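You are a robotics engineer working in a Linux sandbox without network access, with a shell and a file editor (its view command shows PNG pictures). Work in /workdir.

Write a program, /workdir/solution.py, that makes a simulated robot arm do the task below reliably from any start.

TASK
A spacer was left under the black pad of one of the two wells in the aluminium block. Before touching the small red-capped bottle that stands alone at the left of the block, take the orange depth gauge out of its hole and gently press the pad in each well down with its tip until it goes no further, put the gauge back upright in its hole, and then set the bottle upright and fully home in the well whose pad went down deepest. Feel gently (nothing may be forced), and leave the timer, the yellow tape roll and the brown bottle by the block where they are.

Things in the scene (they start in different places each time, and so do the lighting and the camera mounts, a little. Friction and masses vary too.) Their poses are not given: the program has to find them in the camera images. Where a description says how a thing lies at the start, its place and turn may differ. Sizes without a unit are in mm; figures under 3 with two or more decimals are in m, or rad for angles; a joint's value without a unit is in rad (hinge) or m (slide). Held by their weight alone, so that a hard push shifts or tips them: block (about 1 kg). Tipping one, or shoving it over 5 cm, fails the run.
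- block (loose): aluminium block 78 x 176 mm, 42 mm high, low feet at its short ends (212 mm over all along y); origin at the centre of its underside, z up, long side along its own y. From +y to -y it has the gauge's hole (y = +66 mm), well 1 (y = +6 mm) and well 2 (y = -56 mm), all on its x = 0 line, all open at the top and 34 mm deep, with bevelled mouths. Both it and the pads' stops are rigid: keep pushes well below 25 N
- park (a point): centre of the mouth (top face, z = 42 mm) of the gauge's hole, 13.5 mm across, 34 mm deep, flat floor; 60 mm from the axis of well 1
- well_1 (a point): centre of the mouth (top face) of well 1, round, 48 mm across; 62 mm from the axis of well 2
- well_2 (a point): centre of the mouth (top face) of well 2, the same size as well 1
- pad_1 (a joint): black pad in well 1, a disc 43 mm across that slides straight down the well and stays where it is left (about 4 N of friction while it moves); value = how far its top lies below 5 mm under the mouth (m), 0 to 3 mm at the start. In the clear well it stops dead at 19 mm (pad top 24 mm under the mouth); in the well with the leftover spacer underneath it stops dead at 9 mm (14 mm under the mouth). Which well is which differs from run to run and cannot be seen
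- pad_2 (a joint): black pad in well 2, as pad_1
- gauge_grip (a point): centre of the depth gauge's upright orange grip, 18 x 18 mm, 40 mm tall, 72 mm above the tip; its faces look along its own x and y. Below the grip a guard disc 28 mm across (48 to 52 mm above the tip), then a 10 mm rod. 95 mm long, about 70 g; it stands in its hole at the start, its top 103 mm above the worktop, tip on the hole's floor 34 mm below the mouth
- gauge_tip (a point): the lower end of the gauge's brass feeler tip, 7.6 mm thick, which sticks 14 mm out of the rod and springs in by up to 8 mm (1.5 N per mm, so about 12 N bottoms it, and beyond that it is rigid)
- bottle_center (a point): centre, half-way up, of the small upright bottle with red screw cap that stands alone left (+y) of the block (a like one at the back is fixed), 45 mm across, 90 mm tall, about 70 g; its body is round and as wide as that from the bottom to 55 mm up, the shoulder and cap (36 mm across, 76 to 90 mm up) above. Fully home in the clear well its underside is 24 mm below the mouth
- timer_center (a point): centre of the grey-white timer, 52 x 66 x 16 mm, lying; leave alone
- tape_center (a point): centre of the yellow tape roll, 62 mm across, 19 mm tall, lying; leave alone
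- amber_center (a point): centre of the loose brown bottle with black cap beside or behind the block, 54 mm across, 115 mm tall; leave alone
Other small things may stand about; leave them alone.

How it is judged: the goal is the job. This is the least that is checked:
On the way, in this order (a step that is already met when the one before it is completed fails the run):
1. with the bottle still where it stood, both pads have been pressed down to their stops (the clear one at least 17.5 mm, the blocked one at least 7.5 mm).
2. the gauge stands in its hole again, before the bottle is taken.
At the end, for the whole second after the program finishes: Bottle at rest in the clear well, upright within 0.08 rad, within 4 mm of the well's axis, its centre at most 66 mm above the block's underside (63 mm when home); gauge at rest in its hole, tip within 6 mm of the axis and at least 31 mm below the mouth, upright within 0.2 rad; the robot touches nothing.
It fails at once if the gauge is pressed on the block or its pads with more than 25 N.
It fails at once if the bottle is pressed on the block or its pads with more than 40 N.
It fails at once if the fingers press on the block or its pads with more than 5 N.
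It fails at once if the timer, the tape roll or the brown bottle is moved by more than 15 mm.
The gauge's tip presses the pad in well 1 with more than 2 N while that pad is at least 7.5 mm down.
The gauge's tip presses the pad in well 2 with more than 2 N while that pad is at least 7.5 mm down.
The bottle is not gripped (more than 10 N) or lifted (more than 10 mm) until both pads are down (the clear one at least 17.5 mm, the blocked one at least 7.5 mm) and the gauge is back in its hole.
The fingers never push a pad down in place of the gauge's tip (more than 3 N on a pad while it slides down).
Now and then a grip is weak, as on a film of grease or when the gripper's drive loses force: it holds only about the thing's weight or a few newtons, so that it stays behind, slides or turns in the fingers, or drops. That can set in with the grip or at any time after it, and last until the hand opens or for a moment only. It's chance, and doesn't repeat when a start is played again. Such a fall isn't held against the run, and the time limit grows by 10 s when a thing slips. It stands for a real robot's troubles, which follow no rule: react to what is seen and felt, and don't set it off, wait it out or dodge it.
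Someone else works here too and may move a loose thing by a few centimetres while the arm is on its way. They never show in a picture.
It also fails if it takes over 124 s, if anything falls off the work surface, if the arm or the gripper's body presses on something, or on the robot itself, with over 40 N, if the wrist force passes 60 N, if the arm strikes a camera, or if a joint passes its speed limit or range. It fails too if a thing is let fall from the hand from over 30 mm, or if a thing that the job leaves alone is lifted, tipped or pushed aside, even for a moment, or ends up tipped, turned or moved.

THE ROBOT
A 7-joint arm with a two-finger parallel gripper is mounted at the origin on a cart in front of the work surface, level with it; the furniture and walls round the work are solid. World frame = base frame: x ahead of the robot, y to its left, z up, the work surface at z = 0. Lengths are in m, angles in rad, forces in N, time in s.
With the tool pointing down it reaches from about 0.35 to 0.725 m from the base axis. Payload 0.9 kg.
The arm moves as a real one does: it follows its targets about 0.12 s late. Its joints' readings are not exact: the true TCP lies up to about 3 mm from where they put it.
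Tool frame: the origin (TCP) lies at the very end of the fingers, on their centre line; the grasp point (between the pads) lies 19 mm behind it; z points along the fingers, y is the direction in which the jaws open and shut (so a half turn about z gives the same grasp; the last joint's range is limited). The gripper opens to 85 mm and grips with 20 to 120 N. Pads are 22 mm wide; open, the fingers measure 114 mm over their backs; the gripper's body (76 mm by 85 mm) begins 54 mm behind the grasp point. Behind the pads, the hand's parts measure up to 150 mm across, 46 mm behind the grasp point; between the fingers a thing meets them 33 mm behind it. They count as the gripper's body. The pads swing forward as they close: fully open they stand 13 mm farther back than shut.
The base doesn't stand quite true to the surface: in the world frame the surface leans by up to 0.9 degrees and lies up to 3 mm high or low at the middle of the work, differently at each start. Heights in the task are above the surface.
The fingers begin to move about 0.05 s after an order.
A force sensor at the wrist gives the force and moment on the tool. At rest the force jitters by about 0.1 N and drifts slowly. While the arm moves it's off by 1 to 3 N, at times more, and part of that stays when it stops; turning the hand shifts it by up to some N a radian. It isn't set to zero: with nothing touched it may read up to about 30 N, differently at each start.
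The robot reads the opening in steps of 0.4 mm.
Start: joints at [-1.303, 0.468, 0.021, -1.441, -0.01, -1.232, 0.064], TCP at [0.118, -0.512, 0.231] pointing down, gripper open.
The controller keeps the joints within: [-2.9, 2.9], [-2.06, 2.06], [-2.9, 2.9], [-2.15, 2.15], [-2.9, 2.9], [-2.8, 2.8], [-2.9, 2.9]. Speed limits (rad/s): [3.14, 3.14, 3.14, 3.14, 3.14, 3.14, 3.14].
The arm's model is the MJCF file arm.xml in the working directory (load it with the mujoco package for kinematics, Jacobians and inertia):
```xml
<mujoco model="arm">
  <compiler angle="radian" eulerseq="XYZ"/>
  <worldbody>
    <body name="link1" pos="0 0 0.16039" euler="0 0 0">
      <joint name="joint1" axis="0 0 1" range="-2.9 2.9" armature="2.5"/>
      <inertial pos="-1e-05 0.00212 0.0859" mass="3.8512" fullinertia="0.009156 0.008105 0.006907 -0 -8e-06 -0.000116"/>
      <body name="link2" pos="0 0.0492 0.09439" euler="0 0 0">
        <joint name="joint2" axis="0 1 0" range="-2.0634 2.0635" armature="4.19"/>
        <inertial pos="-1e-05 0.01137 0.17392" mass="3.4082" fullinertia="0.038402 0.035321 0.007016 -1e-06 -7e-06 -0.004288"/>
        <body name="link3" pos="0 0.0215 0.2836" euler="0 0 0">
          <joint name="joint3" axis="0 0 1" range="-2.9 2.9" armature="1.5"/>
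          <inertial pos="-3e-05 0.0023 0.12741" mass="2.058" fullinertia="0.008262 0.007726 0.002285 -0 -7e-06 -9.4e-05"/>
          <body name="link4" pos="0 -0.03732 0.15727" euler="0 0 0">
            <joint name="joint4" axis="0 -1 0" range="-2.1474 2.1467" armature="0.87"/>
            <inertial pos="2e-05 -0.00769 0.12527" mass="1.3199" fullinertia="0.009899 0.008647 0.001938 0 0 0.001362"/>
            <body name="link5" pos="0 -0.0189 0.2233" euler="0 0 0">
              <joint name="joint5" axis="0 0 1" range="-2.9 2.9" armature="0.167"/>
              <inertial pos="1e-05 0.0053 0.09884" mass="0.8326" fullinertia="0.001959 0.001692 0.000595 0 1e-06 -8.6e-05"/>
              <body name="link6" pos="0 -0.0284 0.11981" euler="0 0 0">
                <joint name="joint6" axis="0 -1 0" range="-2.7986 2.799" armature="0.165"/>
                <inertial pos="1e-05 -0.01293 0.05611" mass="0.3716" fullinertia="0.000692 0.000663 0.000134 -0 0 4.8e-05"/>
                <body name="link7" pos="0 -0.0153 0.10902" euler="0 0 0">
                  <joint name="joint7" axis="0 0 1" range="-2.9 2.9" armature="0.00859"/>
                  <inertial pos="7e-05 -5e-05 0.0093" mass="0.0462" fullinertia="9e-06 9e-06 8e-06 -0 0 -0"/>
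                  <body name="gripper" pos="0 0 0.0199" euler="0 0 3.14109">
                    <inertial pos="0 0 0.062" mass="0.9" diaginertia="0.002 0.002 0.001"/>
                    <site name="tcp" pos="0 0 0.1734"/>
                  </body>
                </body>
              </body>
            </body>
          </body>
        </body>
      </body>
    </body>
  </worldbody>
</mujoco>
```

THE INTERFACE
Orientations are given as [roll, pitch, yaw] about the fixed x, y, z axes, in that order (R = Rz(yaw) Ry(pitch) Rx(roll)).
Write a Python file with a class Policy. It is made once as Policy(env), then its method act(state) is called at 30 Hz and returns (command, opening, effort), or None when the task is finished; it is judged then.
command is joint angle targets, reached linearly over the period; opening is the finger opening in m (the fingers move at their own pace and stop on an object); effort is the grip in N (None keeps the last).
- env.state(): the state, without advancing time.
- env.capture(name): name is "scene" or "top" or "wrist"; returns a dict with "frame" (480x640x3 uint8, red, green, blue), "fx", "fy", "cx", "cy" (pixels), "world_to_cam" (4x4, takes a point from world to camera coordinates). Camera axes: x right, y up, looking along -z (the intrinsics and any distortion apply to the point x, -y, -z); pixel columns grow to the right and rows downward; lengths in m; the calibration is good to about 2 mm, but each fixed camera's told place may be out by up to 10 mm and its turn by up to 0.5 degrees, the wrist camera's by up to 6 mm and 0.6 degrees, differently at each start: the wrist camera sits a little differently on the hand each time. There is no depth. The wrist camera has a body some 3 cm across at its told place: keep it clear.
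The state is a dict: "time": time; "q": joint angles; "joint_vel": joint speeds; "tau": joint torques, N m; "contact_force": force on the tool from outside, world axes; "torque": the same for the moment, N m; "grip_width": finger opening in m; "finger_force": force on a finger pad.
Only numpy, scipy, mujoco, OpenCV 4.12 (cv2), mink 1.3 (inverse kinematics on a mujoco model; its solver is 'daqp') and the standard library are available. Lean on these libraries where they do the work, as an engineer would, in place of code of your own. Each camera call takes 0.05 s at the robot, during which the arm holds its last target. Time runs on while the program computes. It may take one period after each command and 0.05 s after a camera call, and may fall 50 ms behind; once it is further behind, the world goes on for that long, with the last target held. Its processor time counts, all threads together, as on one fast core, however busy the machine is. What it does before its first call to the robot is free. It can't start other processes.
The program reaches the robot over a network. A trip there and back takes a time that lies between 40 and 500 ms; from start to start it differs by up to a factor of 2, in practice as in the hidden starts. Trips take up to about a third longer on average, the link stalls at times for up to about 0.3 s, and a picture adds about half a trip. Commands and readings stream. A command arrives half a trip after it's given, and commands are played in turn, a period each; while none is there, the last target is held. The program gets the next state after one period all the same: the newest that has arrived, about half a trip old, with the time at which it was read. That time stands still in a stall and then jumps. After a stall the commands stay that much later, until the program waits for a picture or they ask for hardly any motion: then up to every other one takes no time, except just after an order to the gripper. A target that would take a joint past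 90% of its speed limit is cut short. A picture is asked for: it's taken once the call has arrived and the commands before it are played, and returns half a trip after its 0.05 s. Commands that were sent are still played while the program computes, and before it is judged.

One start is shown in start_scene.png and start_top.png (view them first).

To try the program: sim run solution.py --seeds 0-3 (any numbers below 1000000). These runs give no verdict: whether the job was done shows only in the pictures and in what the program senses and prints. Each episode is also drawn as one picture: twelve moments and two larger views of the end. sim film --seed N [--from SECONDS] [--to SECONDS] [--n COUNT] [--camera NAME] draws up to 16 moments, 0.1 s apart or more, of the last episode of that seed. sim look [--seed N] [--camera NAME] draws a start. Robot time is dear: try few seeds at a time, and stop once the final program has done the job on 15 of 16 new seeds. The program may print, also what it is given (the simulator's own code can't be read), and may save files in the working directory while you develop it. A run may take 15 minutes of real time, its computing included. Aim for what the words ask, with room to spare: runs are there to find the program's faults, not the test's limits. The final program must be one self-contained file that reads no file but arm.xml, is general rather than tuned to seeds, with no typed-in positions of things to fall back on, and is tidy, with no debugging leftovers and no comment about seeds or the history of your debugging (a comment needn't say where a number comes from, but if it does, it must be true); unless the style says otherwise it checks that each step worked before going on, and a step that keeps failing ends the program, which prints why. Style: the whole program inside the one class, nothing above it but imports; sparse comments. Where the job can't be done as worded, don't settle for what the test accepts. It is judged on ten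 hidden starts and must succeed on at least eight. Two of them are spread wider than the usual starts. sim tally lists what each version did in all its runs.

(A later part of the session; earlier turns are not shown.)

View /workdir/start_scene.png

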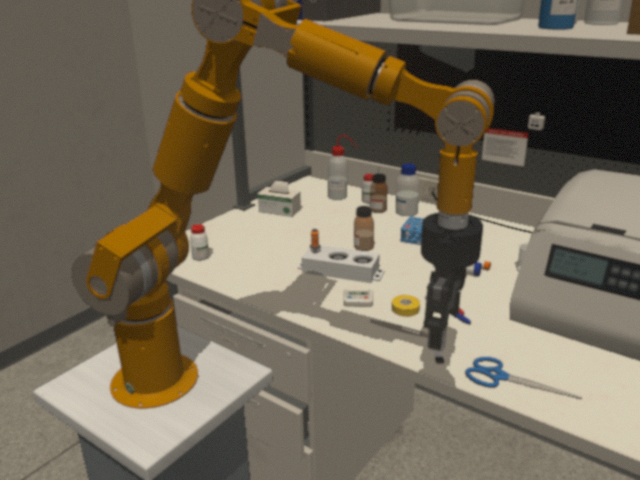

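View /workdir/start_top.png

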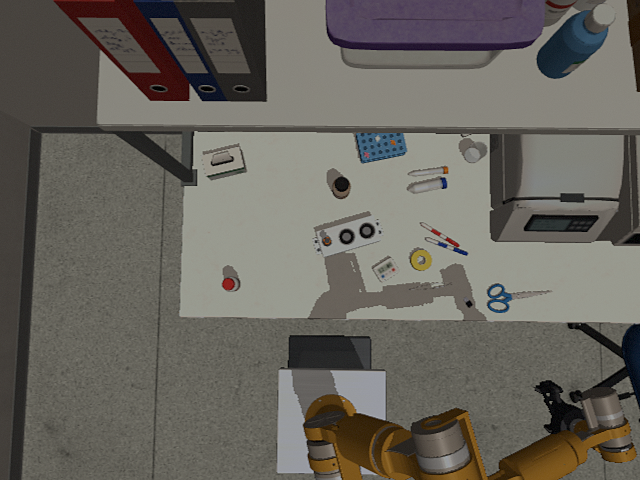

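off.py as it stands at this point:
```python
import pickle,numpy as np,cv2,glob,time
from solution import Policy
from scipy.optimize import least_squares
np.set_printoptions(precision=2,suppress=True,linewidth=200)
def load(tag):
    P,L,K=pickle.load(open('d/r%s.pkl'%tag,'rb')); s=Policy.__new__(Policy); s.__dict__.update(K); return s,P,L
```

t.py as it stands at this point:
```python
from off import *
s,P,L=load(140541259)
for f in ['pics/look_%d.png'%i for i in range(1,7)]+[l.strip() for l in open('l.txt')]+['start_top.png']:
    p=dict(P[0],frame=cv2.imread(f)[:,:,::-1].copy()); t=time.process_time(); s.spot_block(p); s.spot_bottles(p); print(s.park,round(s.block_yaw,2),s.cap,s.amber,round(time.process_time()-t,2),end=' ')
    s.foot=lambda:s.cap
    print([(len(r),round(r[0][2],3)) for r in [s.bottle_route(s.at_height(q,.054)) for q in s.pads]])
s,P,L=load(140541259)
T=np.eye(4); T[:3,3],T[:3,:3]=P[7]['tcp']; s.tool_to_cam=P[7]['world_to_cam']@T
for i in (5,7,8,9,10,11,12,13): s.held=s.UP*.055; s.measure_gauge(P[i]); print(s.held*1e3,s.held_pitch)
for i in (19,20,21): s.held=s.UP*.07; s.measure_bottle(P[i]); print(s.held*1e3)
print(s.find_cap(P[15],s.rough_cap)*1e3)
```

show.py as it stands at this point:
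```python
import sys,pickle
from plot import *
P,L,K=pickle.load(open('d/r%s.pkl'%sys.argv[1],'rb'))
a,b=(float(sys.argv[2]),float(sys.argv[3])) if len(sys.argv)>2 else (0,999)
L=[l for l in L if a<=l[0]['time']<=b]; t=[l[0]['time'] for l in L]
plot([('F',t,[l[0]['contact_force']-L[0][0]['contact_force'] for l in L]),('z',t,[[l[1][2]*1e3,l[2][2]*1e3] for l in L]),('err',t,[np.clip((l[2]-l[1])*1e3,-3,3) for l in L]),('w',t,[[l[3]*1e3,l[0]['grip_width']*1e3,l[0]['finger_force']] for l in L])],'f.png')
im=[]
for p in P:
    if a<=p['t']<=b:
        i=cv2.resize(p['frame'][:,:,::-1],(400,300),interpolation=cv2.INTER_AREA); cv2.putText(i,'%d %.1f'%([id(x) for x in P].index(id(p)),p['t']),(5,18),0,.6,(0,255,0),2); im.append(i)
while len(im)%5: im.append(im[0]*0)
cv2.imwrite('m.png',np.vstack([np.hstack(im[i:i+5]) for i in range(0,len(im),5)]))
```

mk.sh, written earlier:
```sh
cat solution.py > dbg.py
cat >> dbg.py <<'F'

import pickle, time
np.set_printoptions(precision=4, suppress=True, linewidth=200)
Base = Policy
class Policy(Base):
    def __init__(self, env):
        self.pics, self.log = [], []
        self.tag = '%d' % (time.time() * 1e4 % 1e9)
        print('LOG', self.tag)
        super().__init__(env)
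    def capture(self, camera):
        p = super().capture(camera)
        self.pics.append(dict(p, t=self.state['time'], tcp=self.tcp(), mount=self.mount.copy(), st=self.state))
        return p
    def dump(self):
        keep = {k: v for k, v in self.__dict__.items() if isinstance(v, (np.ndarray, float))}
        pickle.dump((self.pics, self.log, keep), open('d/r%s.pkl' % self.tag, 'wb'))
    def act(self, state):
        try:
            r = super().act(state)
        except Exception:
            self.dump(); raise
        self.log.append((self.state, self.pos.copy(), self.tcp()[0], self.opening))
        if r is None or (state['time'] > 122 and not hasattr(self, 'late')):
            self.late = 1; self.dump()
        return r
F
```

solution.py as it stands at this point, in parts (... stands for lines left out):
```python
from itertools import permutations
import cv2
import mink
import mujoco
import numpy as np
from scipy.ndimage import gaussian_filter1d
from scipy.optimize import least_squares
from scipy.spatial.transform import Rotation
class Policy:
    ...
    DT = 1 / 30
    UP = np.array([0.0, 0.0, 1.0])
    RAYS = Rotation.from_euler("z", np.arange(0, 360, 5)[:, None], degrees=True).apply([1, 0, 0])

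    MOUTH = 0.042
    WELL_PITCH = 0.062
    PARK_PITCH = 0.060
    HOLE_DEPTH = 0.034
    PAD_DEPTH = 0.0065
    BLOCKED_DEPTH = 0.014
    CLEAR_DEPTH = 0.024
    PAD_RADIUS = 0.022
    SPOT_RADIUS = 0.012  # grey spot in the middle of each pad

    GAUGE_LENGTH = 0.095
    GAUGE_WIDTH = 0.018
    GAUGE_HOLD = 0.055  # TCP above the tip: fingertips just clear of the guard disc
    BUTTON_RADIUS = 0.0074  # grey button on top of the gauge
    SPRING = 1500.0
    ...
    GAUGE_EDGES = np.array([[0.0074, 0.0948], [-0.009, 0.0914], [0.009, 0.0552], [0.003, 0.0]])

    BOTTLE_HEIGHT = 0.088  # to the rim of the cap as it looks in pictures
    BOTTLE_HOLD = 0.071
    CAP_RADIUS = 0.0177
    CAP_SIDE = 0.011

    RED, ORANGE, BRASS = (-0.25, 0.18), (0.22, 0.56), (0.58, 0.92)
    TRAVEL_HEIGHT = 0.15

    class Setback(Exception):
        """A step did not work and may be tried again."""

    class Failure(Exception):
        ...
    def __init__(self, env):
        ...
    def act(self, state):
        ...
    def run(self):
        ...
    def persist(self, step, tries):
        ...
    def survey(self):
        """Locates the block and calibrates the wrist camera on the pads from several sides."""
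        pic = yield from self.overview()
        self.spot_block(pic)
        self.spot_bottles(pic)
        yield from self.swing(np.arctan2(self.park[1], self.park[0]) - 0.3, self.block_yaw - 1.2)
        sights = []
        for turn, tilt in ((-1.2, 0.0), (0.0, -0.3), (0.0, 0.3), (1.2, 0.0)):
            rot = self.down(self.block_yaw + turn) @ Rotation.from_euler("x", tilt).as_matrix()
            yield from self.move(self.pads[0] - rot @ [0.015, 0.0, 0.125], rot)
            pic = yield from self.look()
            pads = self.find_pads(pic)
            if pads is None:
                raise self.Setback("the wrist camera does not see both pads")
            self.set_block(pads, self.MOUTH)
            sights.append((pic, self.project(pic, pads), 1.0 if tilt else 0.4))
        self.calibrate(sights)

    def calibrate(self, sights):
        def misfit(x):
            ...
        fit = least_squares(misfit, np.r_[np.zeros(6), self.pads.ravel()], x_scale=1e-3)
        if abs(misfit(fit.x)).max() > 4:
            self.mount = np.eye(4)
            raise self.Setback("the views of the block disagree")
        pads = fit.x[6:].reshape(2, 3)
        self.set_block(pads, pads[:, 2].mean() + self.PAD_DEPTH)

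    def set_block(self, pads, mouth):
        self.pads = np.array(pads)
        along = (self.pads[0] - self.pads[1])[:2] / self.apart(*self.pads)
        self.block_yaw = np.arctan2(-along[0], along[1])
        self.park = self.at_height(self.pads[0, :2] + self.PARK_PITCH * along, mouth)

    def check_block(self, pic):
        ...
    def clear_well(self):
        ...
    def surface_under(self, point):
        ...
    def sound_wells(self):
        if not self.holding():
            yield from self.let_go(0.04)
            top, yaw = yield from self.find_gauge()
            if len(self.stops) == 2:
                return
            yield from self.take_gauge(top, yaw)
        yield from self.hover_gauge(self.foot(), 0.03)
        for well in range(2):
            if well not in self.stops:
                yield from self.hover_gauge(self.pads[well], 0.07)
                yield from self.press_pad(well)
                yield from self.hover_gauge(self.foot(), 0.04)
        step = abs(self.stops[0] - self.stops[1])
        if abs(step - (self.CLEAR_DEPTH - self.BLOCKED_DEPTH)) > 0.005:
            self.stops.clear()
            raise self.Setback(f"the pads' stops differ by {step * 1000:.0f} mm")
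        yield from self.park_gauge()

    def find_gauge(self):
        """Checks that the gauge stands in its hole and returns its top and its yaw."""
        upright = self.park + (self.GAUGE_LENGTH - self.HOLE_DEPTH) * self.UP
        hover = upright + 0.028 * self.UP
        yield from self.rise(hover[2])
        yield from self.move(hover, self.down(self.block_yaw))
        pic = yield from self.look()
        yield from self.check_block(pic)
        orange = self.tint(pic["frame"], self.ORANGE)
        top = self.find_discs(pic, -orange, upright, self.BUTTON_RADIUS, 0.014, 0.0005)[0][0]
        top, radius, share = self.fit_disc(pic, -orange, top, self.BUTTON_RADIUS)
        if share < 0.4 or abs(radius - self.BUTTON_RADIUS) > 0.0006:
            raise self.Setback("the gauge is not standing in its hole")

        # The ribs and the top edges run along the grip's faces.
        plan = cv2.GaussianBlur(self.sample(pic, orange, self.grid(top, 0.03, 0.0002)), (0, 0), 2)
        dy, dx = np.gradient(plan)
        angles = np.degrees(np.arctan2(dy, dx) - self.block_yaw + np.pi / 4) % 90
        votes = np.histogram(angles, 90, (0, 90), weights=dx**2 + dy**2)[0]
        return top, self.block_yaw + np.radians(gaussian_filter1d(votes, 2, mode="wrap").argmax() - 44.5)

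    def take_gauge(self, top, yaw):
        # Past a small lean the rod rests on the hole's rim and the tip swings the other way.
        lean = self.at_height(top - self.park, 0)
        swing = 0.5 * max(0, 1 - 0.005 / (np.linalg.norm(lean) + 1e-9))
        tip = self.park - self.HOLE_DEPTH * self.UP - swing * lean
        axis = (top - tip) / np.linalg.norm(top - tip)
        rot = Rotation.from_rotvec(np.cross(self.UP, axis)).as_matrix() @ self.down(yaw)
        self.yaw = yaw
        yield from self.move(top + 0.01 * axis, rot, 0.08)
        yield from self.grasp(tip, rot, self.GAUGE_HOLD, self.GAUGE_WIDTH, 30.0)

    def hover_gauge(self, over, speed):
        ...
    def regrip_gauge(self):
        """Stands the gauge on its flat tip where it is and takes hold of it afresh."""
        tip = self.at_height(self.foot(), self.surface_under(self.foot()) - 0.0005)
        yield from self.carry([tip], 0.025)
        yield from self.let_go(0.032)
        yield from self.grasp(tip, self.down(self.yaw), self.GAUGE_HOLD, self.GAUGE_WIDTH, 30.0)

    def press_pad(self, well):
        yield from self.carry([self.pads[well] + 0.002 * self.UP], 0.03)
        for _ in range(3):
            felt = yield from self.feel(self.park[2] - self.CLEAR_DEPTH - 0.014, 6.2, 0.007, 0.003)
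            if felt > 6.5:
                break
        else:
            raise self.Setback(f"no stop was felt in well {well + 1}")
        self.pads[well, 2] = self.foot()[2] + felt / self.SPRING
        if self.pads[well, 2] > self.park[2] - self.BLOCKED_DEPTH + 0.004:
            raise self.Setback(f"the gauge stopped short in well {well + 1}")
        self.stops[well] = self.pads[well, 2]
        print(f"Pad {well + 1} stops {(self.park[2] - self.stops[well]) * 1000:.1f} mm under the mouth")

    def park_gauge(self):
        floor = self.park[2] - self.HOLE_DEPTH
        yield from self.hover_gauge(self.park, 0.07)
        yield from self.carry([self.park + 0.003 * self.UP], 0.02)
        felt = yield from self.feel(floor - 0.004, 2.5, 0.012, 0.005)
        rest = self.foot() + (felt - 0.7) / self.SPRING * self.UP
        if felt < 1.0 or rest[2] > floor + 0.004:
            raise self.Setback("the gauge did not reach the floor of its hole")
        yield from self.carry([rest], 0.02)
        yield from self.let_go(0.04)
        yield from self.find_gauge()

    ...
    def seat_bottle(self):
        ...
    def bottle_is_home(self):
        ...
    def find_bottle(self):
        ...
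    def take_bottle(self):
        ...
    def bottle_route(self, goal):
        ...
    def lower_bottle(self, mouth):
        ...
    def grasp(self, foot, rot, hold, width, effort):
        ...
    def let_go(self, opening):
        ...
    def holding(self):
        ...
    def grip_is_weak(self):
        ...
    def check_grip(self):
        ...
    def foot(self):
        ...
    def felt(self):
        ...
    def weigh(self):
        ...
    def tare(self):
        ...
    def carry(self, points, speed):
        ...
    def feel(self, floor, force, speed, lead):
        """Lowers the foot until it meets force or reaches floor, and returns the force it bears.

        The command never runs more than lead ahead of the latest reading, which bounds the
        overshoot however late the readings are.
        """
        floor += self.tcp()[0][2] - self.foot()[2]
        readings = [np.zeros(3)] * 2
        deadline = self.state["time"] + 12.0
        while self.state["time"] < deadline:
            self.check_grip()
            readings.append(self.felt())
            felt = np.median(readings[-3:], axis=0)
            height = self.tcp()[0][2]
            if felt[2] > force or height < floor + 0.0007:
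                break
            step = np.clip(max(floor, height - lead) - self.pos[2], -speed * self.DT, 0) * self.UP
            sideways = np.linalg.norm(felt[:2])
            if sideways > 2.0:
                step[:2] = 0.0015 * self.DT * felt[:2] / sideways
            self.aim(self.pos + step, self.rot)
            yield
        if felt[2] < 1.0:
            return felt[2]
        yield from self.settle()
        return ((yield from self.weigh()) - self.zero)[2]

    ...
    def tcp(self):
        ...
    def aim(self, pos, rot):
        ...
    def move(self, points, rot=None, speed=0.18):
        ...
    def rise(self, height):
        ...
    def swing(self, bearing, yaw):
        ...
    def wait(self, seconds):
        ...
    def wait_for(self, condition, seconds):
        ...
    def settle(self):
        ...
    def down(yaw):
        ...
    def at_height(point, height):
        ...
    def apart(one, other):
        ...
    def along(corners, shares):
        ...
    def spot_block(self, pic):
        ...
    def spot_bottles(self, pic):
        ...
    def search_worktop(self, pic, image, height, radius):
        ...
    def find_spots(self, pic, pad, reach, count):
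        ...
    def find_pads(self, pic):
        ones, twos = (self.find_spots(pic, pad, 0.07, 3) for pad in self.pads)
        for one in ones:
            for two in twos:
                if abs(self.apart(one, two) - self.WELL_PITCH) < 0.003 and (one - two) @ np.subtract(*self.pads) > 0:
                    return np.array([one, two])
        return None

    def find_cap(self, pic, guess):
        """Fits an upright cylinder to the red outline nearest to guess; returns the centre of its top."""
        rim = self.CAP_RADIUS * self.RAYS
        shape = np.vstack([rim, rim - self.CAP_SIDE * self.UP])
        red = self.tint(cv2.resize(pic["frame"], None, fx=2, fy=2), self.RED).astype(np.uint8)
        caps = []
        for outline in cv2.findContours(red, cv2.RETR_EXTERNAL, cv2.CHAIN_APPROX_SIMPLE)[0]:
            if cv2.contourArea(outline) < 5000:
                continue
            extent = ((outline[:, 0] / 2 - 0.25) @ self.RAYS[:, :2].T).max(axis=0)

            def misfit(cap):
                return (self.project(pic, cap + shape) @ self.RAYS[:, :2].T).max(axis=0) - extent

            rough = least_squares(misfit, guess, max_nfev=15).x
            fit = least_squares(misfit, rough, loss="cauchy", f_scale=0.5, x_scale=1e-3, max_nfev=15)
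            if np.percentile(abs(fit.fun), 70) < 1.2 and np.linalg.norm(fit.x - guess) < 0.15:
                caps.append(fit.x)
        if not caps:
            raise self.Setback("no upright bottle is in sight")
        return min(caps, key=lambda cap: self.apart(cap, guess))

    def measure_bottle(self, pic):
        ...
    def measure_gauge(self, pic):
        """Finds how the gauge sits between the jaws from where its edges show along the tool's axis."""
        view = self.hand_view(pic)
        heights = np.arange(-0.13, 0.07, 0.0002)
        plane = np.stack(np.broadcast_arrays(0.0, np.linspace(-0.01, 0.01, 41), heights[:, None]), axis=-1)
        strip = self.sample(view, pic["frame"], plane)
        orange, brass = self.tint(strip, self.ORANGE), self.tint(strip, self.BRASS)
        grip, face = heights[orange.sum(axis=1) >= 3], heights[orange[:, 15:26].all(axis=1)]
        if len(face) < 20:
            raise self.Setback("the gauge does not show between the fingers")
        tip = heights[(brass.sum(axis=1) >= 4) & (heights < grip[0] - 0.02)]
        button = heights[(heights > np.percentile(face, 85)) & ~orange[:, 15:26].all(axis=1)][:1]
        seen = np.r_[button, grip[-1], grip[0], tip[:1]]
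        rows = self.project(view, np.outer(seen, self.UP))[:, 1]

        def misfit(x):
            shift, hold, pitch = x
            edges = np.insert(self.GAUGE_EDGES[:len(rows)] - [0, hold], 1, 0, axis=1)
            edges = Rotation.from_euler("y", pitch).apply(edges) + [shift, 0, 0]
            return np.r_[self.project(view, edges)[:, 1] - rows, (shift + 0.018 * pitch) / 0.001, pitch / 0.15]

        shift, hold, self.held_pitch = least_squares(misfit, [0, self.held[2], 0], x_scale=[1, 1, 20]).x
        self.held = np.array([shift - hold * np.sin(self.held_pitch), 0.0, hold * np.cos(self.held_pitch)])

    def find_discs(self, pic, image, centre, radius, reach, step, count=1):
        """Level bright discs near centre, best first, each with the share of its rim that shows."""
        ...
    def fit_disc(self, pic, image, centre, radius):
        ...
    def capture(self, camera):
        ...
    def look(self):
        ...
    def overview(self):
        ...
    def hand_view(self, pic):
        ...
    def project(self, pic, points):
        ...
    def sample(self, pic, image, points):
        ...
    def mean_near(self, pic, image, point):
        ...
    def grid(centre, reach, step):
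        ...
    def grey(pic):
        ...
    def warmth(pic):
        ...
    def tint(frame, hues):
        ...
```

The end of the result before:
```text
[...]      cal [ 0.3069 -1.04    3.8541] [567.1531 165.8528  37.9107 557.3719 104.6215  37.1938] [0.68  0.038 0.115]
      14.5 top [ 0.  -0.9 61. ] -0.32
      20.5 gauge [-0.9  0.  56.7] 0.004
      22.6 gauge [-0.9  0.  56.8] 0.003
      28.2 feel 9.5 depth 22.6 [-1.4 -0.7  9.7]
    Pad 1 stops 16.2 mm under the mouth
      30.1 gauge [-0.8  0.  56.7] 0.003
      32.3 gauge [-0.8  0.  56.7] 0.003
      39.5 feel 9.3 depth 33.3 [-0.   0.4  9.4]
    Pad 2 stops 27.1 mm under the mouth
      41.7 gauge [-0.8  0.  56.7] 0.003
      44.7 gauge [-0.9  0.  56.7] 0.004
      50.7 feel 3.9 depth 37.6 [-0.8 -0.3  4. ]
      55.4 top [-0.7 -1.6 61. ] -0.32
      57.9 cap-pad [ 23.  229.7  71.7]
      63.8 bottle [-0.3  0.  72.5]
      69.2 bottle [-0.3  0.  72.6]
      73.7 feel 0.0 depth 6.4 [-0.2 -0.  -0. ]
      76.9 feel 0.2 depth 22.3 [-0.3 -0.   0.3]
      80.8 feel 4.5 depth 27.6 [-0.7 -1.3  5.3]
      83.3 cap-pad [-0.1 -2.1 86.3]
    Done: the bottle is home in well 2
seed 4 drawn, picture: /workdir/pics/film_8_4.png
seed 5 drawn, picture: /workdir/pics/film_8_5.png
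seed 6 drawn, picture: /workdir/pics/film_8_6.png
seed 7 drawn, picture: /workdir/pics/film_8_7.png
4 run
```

```bash
cd /workdir; cat > t.py <<'E'
from off import *
s,P,L=load(159545727)
ids=[i for i,p in enumerate(P) if any(abs(p['t']-t)<.15 for t in(19.5,21.6,30.7,40.2,43.3))]
f=[P[i]['frame'][220:470,210:350] for i in ids]
cv2.imwrite('m.png',cv2.resize(np.vstack([np.hstack(f)[:,:,::-1].astype(int)*2,np.hstack([np.dstack([s.tint(x,s.BRASS)]*2+[s.tint(x,s.ORANGE)])*255 for x in f])]).clip(0,255).astype(np.uint8),None,fx=2.7,fy=2.7))
for x in f[:3]:
    print([tuple(map(int,x[r,72:76].mean(0))) for r in range(20,75,4)])
for tag in (159545727,159546069,159543983,159543464):
    s,P,L=load(tag); print(tag)
    R=[]; c0=s.park+.061*s.UP
    for p in P[2:7]:
        o=-s.tint(p['frame'],s.ORANGE); c=s.find_discs(p,o,c0,.0074,.01,.0005)[0][0]; c,r,q=s.fit_disc(p,o,c,.0074); R.append((s.eye(p) if 0 else np.linalg.inv(s.mount@p['world_to_cam'])[:3,3],c)); print(round(r*1e3,2),round(q,2),end=' | ')
    f=least_squares(lambda x:np.ravel([np.cross(x-e,(c-e)/np.linalg.norm(c-e)) for e,c in R])*1e3,c0); print((f.x-s.park)*1e3)
E
python t.py; python show.py 159546069 >/dev/null; cp m.png m0.png; python t.py >/dev/null
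```

View /workdir/m.png

View /workdir/f.png

```text
[(111, 104, 102), (110, 103, 101), (114, 107, 104), (113, 106, 104), (91, 86, 84), (83, 77, 76), (73, 69, 67), (74, 69, 68), (87, 81, 79), (94, 88, 86), (98, 92, 90), (89, 83, 81), (27, 27, 26), (40, 41, 40)]
[(28, 27, 27), (85, 79, 78), (91, 85, 83), (91, 85, 84), (104, 97, 95), (127, 119, 117), (127, 118, 116), (124, 116, 114), (128, 119, 117), (125, 117, 114), (127, 118, 116), (105, 98, 96), (37, 36, 35), (53, 53, 52)]
[(59, 58, 59), (60, 59, 59), (59, 57, 59), (58, 57, 58), (57, 56, 57), (58, 56, 57), (56, 55, 56), (52, 51, 51), (24, 23, 22), (26, 25, 24), (34, 32, 33), (26, 26, 25), (36, 36, 35), (38, 38, 37)]
159545727
7.32 0.83 | 7.22 0.96 | 7.3 0.69 | 7.18 0.94 | 7.24 0.89 | [ 0.73 -0.91 58.85]
159546069
7.31 0.82 | 7.23 0.94 | 7.2 0.58 | 7.23 0.96 | 7.28 0.86 | [-0.43 -0.84 60.32]
159543983
7.34 0.71 | 7.28 0.83 | 7.19 0.43 | 7.21 0.78 | 7.28 0.79 | [ 0.24 -0.3  59.43]
159543464
7.34 0.81 | 7.24 0.93 | 7.11 0.62 | 7.2 1.0 | 7.27 0.86 | [-0.71 -0.82 59.4 ]
```

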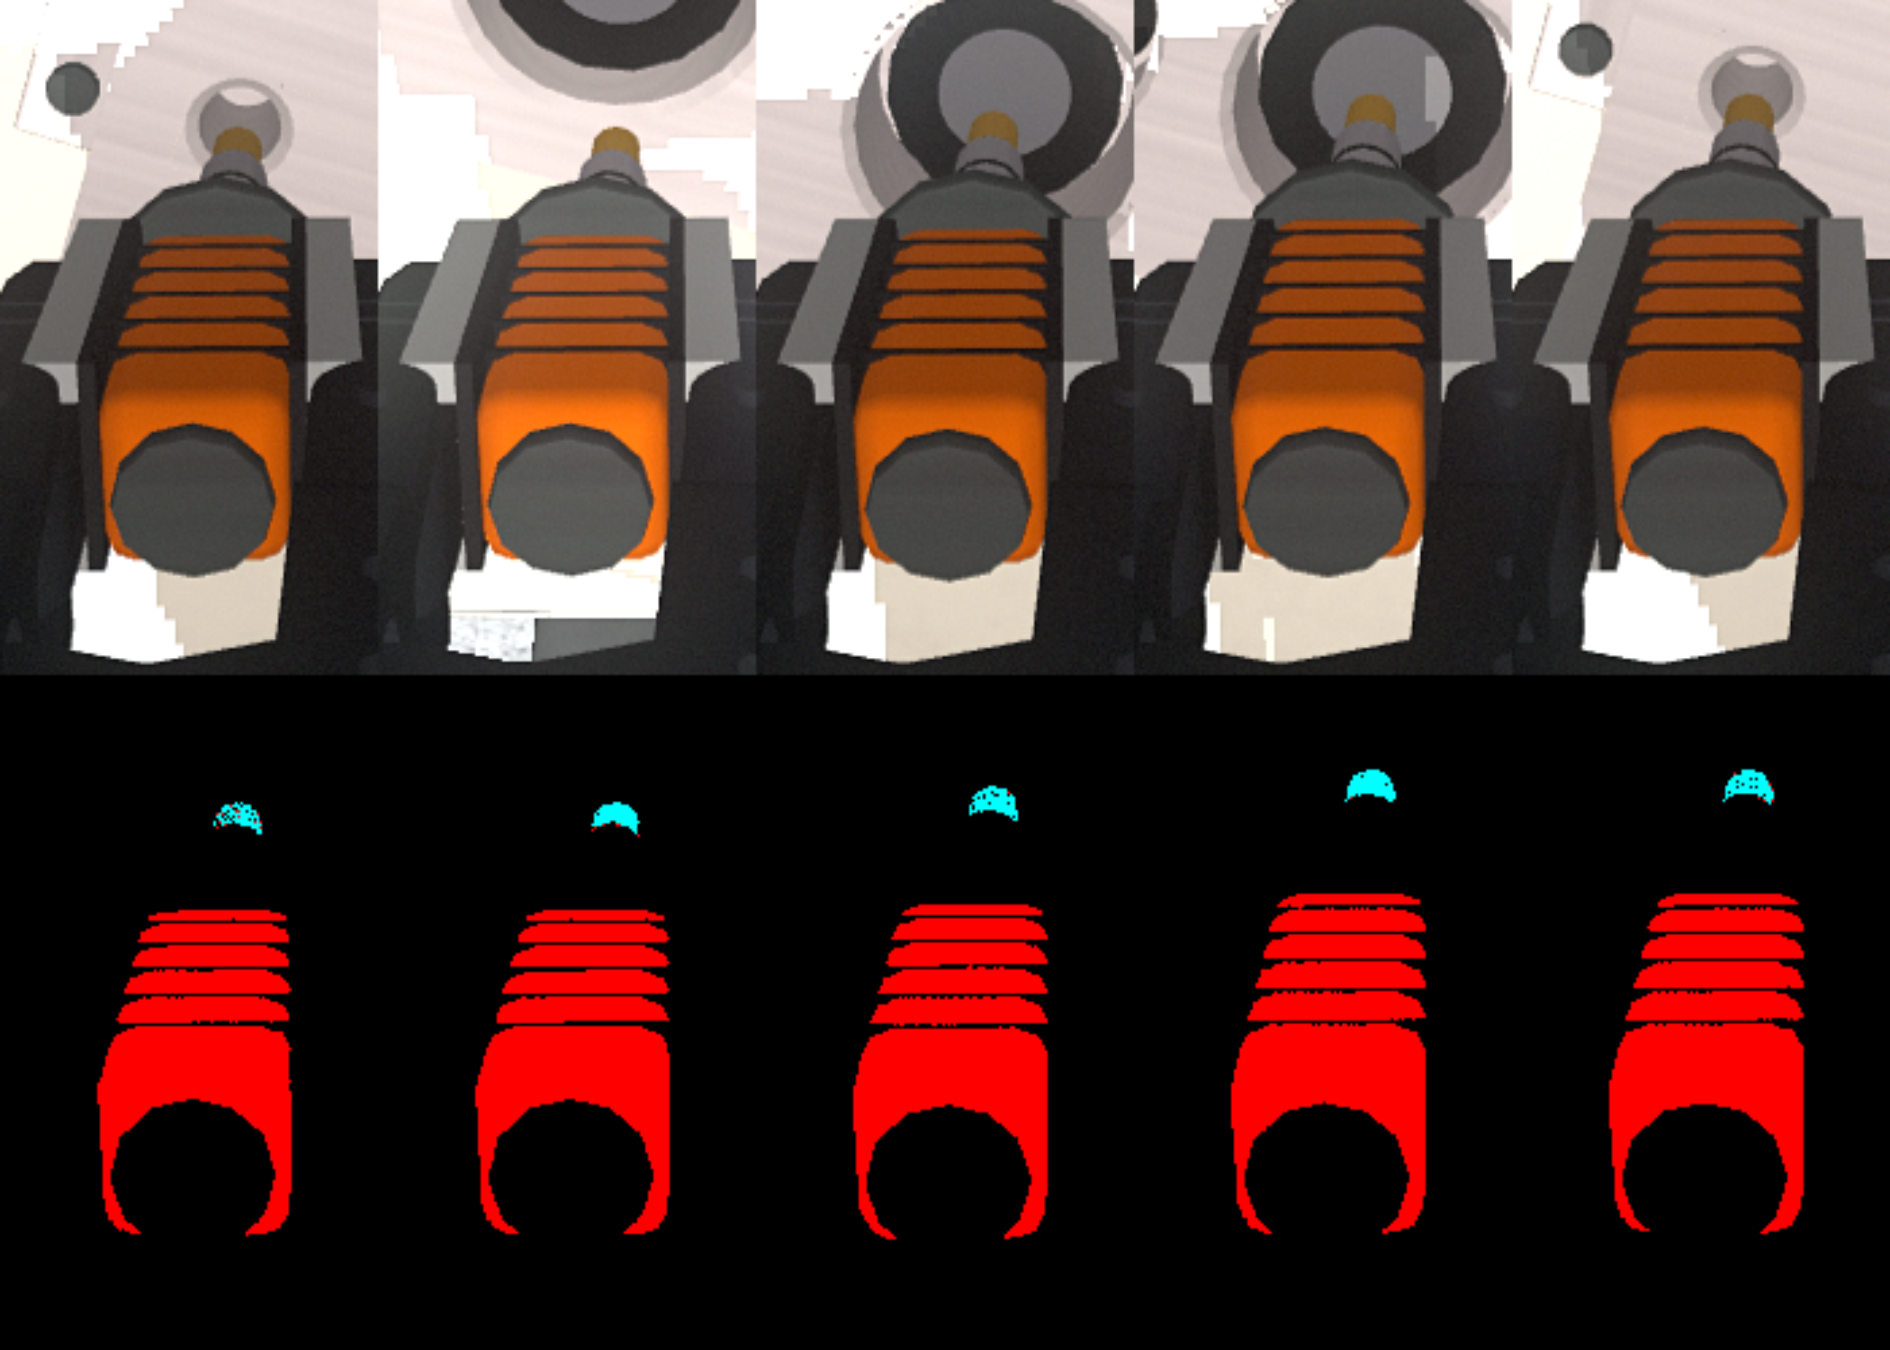

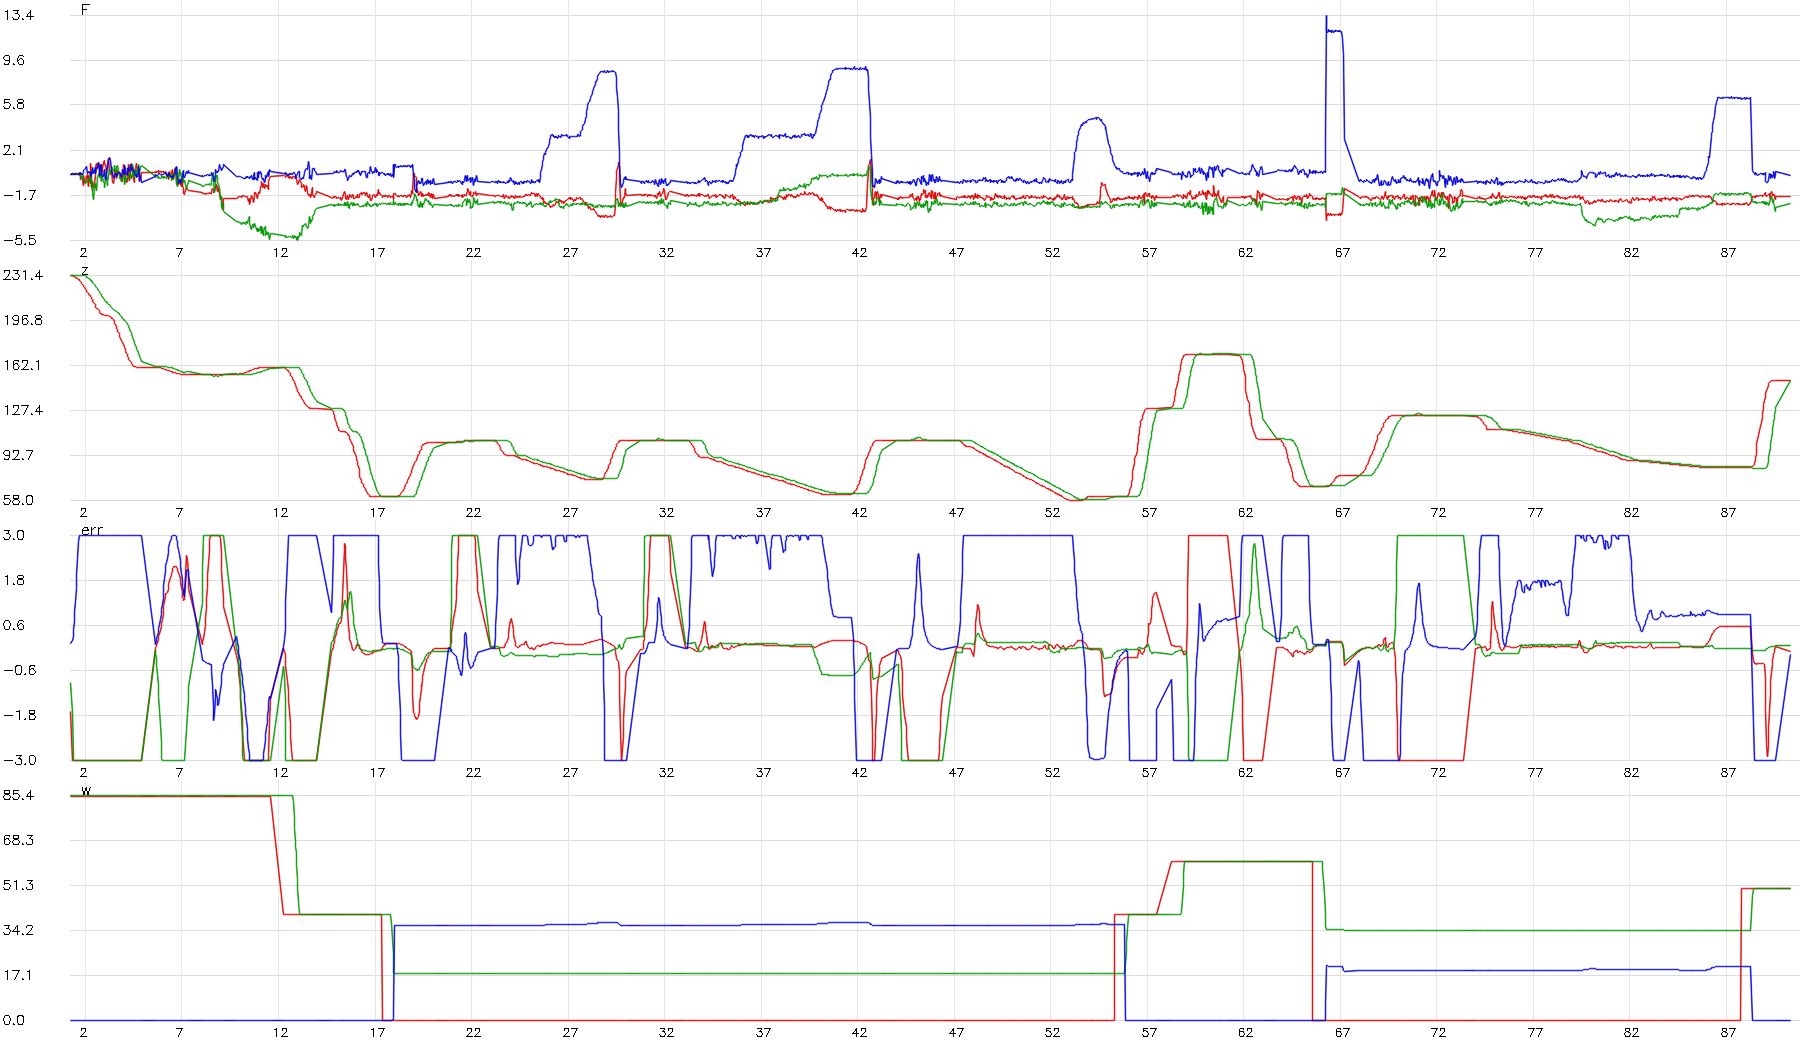

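```bash
cd /workdir; cat > ed.py <<'E'
def edit(*pairs,fn='/workdir/solution.py'):
    s=open(fn).read()
    for a,b in zip(pairs[::2],pairs[1::2]):
        assert s.count(a)==1,(s.count(a),a)
        s=s.replace(a,b)
    open(fn,'w').write(s)
E
python - <<'E'
from ed import edit
edit('''    RED, ORANGE, BRASS = (-0.25, 0.18), (0.22, 0.56), (0.58, 0.92)''','''    RED, ORANGE, ORANGE_TO_BRASS = (-0.25, 0.18), (0.2, 0.62), (0.2, 0.95)''',
'''        strip = self.sample(view, pic["frame"], plane)
        orange, brass = self.tint(strip, self.ORANGE), self.tint(strip, self.BRASS)
        grip, face = heights[orange.sum(axis=1) >= 3], heights[orange[:, 15:26].all(axis=1)]
        if len(face) < 20:
            raise self.Setback("the gauge does not show between the fingers")
        tip = heights[(brass.sum(axis=1) >= 4) & (heights < grip[0] - 0.02)]
        button = heights[(heights > np.percentile(face, 85)) & ~orange[:, 15:26].all(axis=1)][:1]
        seen = np.r_[button, grip[-1], grip[0], tip[:1]]
''','''        strip = self.tint(self.sample(view, pic["frame"], plane), self.ORANGE_TO_BRASS)
        share, middle = strip.mean(axis=1), strip[:, 17:24].mean(axis=1) > 0.5
        face = heights[middle & (share > 0.55)]
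        if len(face) < 20:
            raise self.Setback("the gauge does not show between the fingers")
        coloured = heights[share > 0.09]
        button = heights[(heights > face[-1]) & ~middle]
        seen = np.r_[button[:1], coloured[-1], face[0], coloured[coloured < face[0] - 0.02][:1]]
''',
'''            return np.r_[self.project(view, edges)[:, 1] - rows, (shift + 0.018 * pitch) / 0.001, pitch / 0.15]

        shift, hold, self.held_pitch = least_squares(misfit, [0, self.held[2], 0], x_scale=[1, 1, 20]).x
''','''            return np.r_[self.project(view, edges)[:, 1] - rows, (shift + 0.018 * pitch) / 0.001, pitch / 0.15]

        fit = least_squares(misfit, [0, self.held[2], 0], x_scale=[1, 1, 20])
        if abs(fit.fun).max() > 7:
            raise self.Setback("the gauge's outline makes no sense")
        shift, hold, self.held_pitch = fit.x
''',
'PAD_DEPTH = 0.0065','PAD_DEPTH = 0.0056',
'''        self.calibrate(sights)
''','''        self.calibrate(sights)
        self.level_block([pic for pic, _, _ in sights])
''',
'''    def set_block(self''','''    def level_block(self, pics):
        """Takes the mouth's height from the gauge's top, since the pads start at unknown depths."""
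        tops = [(pic, self.find_button(pic)) for pic in pics]
        sights = [(pic, self.project(pic, top)) for pic, top in tops if top is not None]
        if len(sights) >= 3:
            fit = least_squares(lambda top: np.ravel([self.project(pic, top) - seen for pic, seen in sights]), self.park)
            if abs(fit.fun).max() < 3:
                self.park[2] = fit.x[2] - self.GAUGE_LENGTH + self.HOLE_DEPTH

    def set_block(self''',
'''        upright = self.park + (self.GAUGE_LENGTH - self.HOLE_DEPTH) * self.UP
        hover = upright + 0.028 * self.UP
''','''        hover = self.park + (self.GAUGE_LENGTH - self.HOLE_DEPTH + 0.028) * self.UP
''',
'''        orange = self.tint(pic["frame"], self.ORANGE)
        top = self.find_discs(pic, -orange, upright, self.BUTTON_RADIUS, 0.014, 0.0005)[0][0]
        top, radius, share = self.fit_disc(pic, -orange, top, self.BUTTON_RADIUS)
        if share < 0.4 or abs(radius - self.BUTTON_RADIUS) > 0.0006:
''','''        top = self.find_button(pic)
        if top is None:
''',
'''        plan = cv2.GaussianBlur(self.sample(pic, orange,''','''        orange = self.tint(pic["frame"], self.ORANGE)
        plan = cv2.GaussianBlur(self.sample(pic, orange,''',
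'''    def find_cap(self''','''    def find_button(self, pic):
        """The top of the gauge if it stands in its hole."""
        not_orange = -self.tint(pic["frame"], self.ORANGE)
        upright = self.park + (self.GAUGE_LENGTH - self.HOLE_DEPTH) * self.UP
        top = self.find_discs(pic, not_orange, upright, self.BUTTON_RADIUS, 0.014, 0.0005)[0][0]
        top, radius, share = self.fit_disc(pic, not_orange, top, self.BUTTON_RADIUS)
        return top if share > 0.4 and abs(radius - self.BUTTON_RADIUS) < 0.0006 else None

    def find_cap(self''',
'''        self.pads[well, 2] = self.foot()[2] + felt / self.SPRING
''','''        rest = self.foot() + felt / self.SPRING * self.UP
        self.pads[well, 2] = rest[2]
        yield from self.carry([rest], 0.012)
''',
'''self.GAUGE_HOLD, self.GAUGE_WIDTH, 30.0)

    def hover''','''self.GAUGE_HOLD, self.GAUGE_WIDTH, 45.0)

    def hover''','self.GAUGE_WIDTH, 30.0)','self.GAUGE_WIDTH, 45.0)',
'''        yield from self.hover_gauge(self.foot(), 0.03)
''','''        if self.foot()[2] < self.park[2] + 0.005:
            yield from self.hover_gauge(self.foot(), 0.03)
''',
'if sideways > 2.0:','if sideways > max(2.0, 0.7 * felt[2]):',
'floor - 0.004, 2.5, 0.012, 0.005','floor - 0.006, 2.0, 0.012, 0.005')
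edit("mount=self.mount.copy(),","mount=self.mount.copy(), pads=None if self.pads is None else self.pads.copy(), held=self.held,",fn='mk.sh')
E
cat > t.py <<'E'
from off import *
for tag in (159545727,159546069,159543983,159543464):
    s,P,L=load(tag); print(tag); z=s.park[2]; s.level_block(P[2:6]); print((s.park[2]-z)*1e3)
    for p in P[7:]:
        o=[round(p['t'],1)]
        if p['st']['grip_width']<.02: s.held=s.UP*.055; s.measure_gauge(p); o+=[s.held*1e3,round(s.held_pitch,3)]
        if p['t']>40: o+=[[(c-pad)[:2]*1e3 for c in s.find_spots(p,pad,.004,1)] for pad in s.pads]
        print(*o)
E
python t.py
```

```text
159545727
-1.9720383108238897
19.5 [-1.42  0.   58.39] 0.004
21.6 [-1.25  0.   57.99] 0.005
30.7 [ 1.54  0.   57.53] -0.028
32.9 [ 1.54  0.   57.53] -0.028
40.2 [ 4.32  0.   58.24] -0.059 [array([-0.96, -0.37])] [array([-0.92, -0.58])]
43.3 [ 4.25  0.   58.25] -0.058 [array([-1.06, -1.04])] [array([-0.83, -0.78])]
48.8 [-2.29  0.   59.18] 0.021 [array([-2.14, -0.8 ])] [array([-1.79, -0.44])]
51.6 [-1.98  0.   58.33] 0.022 [array([-1.54,  0.31])] [array([-1.4 ,  0.36])]
55.3 [-2.07  0.   58.39] 0.022 [array([-0.11, -0.43])] [array([-0.21, -0.57])]
57.6 [-2.29  0.   59.18] 0.021 [array([ 0.02, -0.02])] [array([0.01, 0.01])]
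61.2 [-2.07  0.   58.39] 0.022 [array([-0.28, -0.5 ])] [array([-0.36, -0.66])]
63.9 [-2.16  0.   58.75] 0.021 [array([-1.67, -0.89])] [array([-1.38, -0.54])]
72.6 [-2.1   0.   58.86] 0.019 [array([-0.73, -1.14])] [array([-0.52, -0.92])]
74.0 [-2.   0.  58.7] 0.02 [array([-1.56, -0.87])] [array([-1.27, -0.56])]
79.2 [-1.49  0.   58.16] 0.01 [array([-1.59, -0.91])] [array([-1.29, -0.58])]
80.8 [-1.55  0.   58.24] 0.01 [array([-0.74, -1.1 ])] [array([-0.54, -0.9 ])]
89.0 [-1.25  0.   58.25] 0.007 [array([-0.77, -1.13])] [array([-0.57, -0.89])]
90.2 [-1.25  0.   58.25] 0.007 [array([-0.75, -1.14])] [array([-0.56, -0.88])]
99.4 [array([-0.57, -0.75])] [array([-0.41, -0.51])]
102.5 [] []
104.3 [] []
108.1 [] []
113.7 [] [array([-0.29, -0.26])]
127.4 [] [array([-0.13, -0.09])]
159546069
-0.7185768768693326
20.8 [-1.31  0.   56.82] 0.002
23.0 [-1.31  0.   56.82] 0.002
30.8 [-1.36  0.   56.8 ] 0.003
33.1 [-1.31  0.   56.82] 0.002
44.0 [-1.36  0.   56.8 ] 0.003 [array([-0.37,  0.38])] [array([-0.35, -0.13])]
47.1 [-1.31  0.   56.82] 0.002 [array([-1.47, -0.03])] [array([-1.43, -0.45])]
58.3 [array([-1.35,  0.08])] [array([-1.22, -0.23])]
61.8 [] []
63.7 [] []
67.9 [] []
74.0 [array([-0.27,  0.38])] [array([-0.03, -0.2 ])]
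90.3 [array([-0.16,  0.43])] []
159543983
-1.7719086490767186
18.3 [-1.29  0.   56.99] 0.002
20.4 [-1.34  0.   56.98] 0.003
26.5 [-1.34  0.   56.98] 0.003
28.5 [-1.41  0.   57.07] 0.003
36.2 [-1.41  0.   57.07] 0.003
39.0 [-1.34  0.   56.98] 0.003
48.5 [array([-0.54, -0.07])] [array([-0.38, -0.15])]
52.4 [] []
54.0 [] []
57.5 [] []
65.0 [array([-0.7 ,  0.15])] []
77.2 [array([-0.54,  0.28])] []
159543464
-1.4557964338222582
20.5 [-0.99  0.   57.03] 0.001
22.6 [-0.94  0.   57.04] -0.0
30.1 [-0.94  0.   57.04] -0.0
32.3 [-0.94  0.   57.04] -0.0
41.7 [-1.01  0.   57.13] -0.0 [array([-1.08,  0.48])] [array([-1.15, -0.03])]
44.7 [-1.06  0.   57.11] 0.001 [array([-0.88, -0.25])] [array([-0.92, -0.66])]
55.4 [array([-0.92, -0.32])] [array([-0.94, -0.66])]
57.9 [array([-0.29, -0.35])] []
59.7 [] []
63.8 [] []
69.2 [array([-1.12,  0.34])] []
83.3 [array([-1.09,  0.32])] []
```

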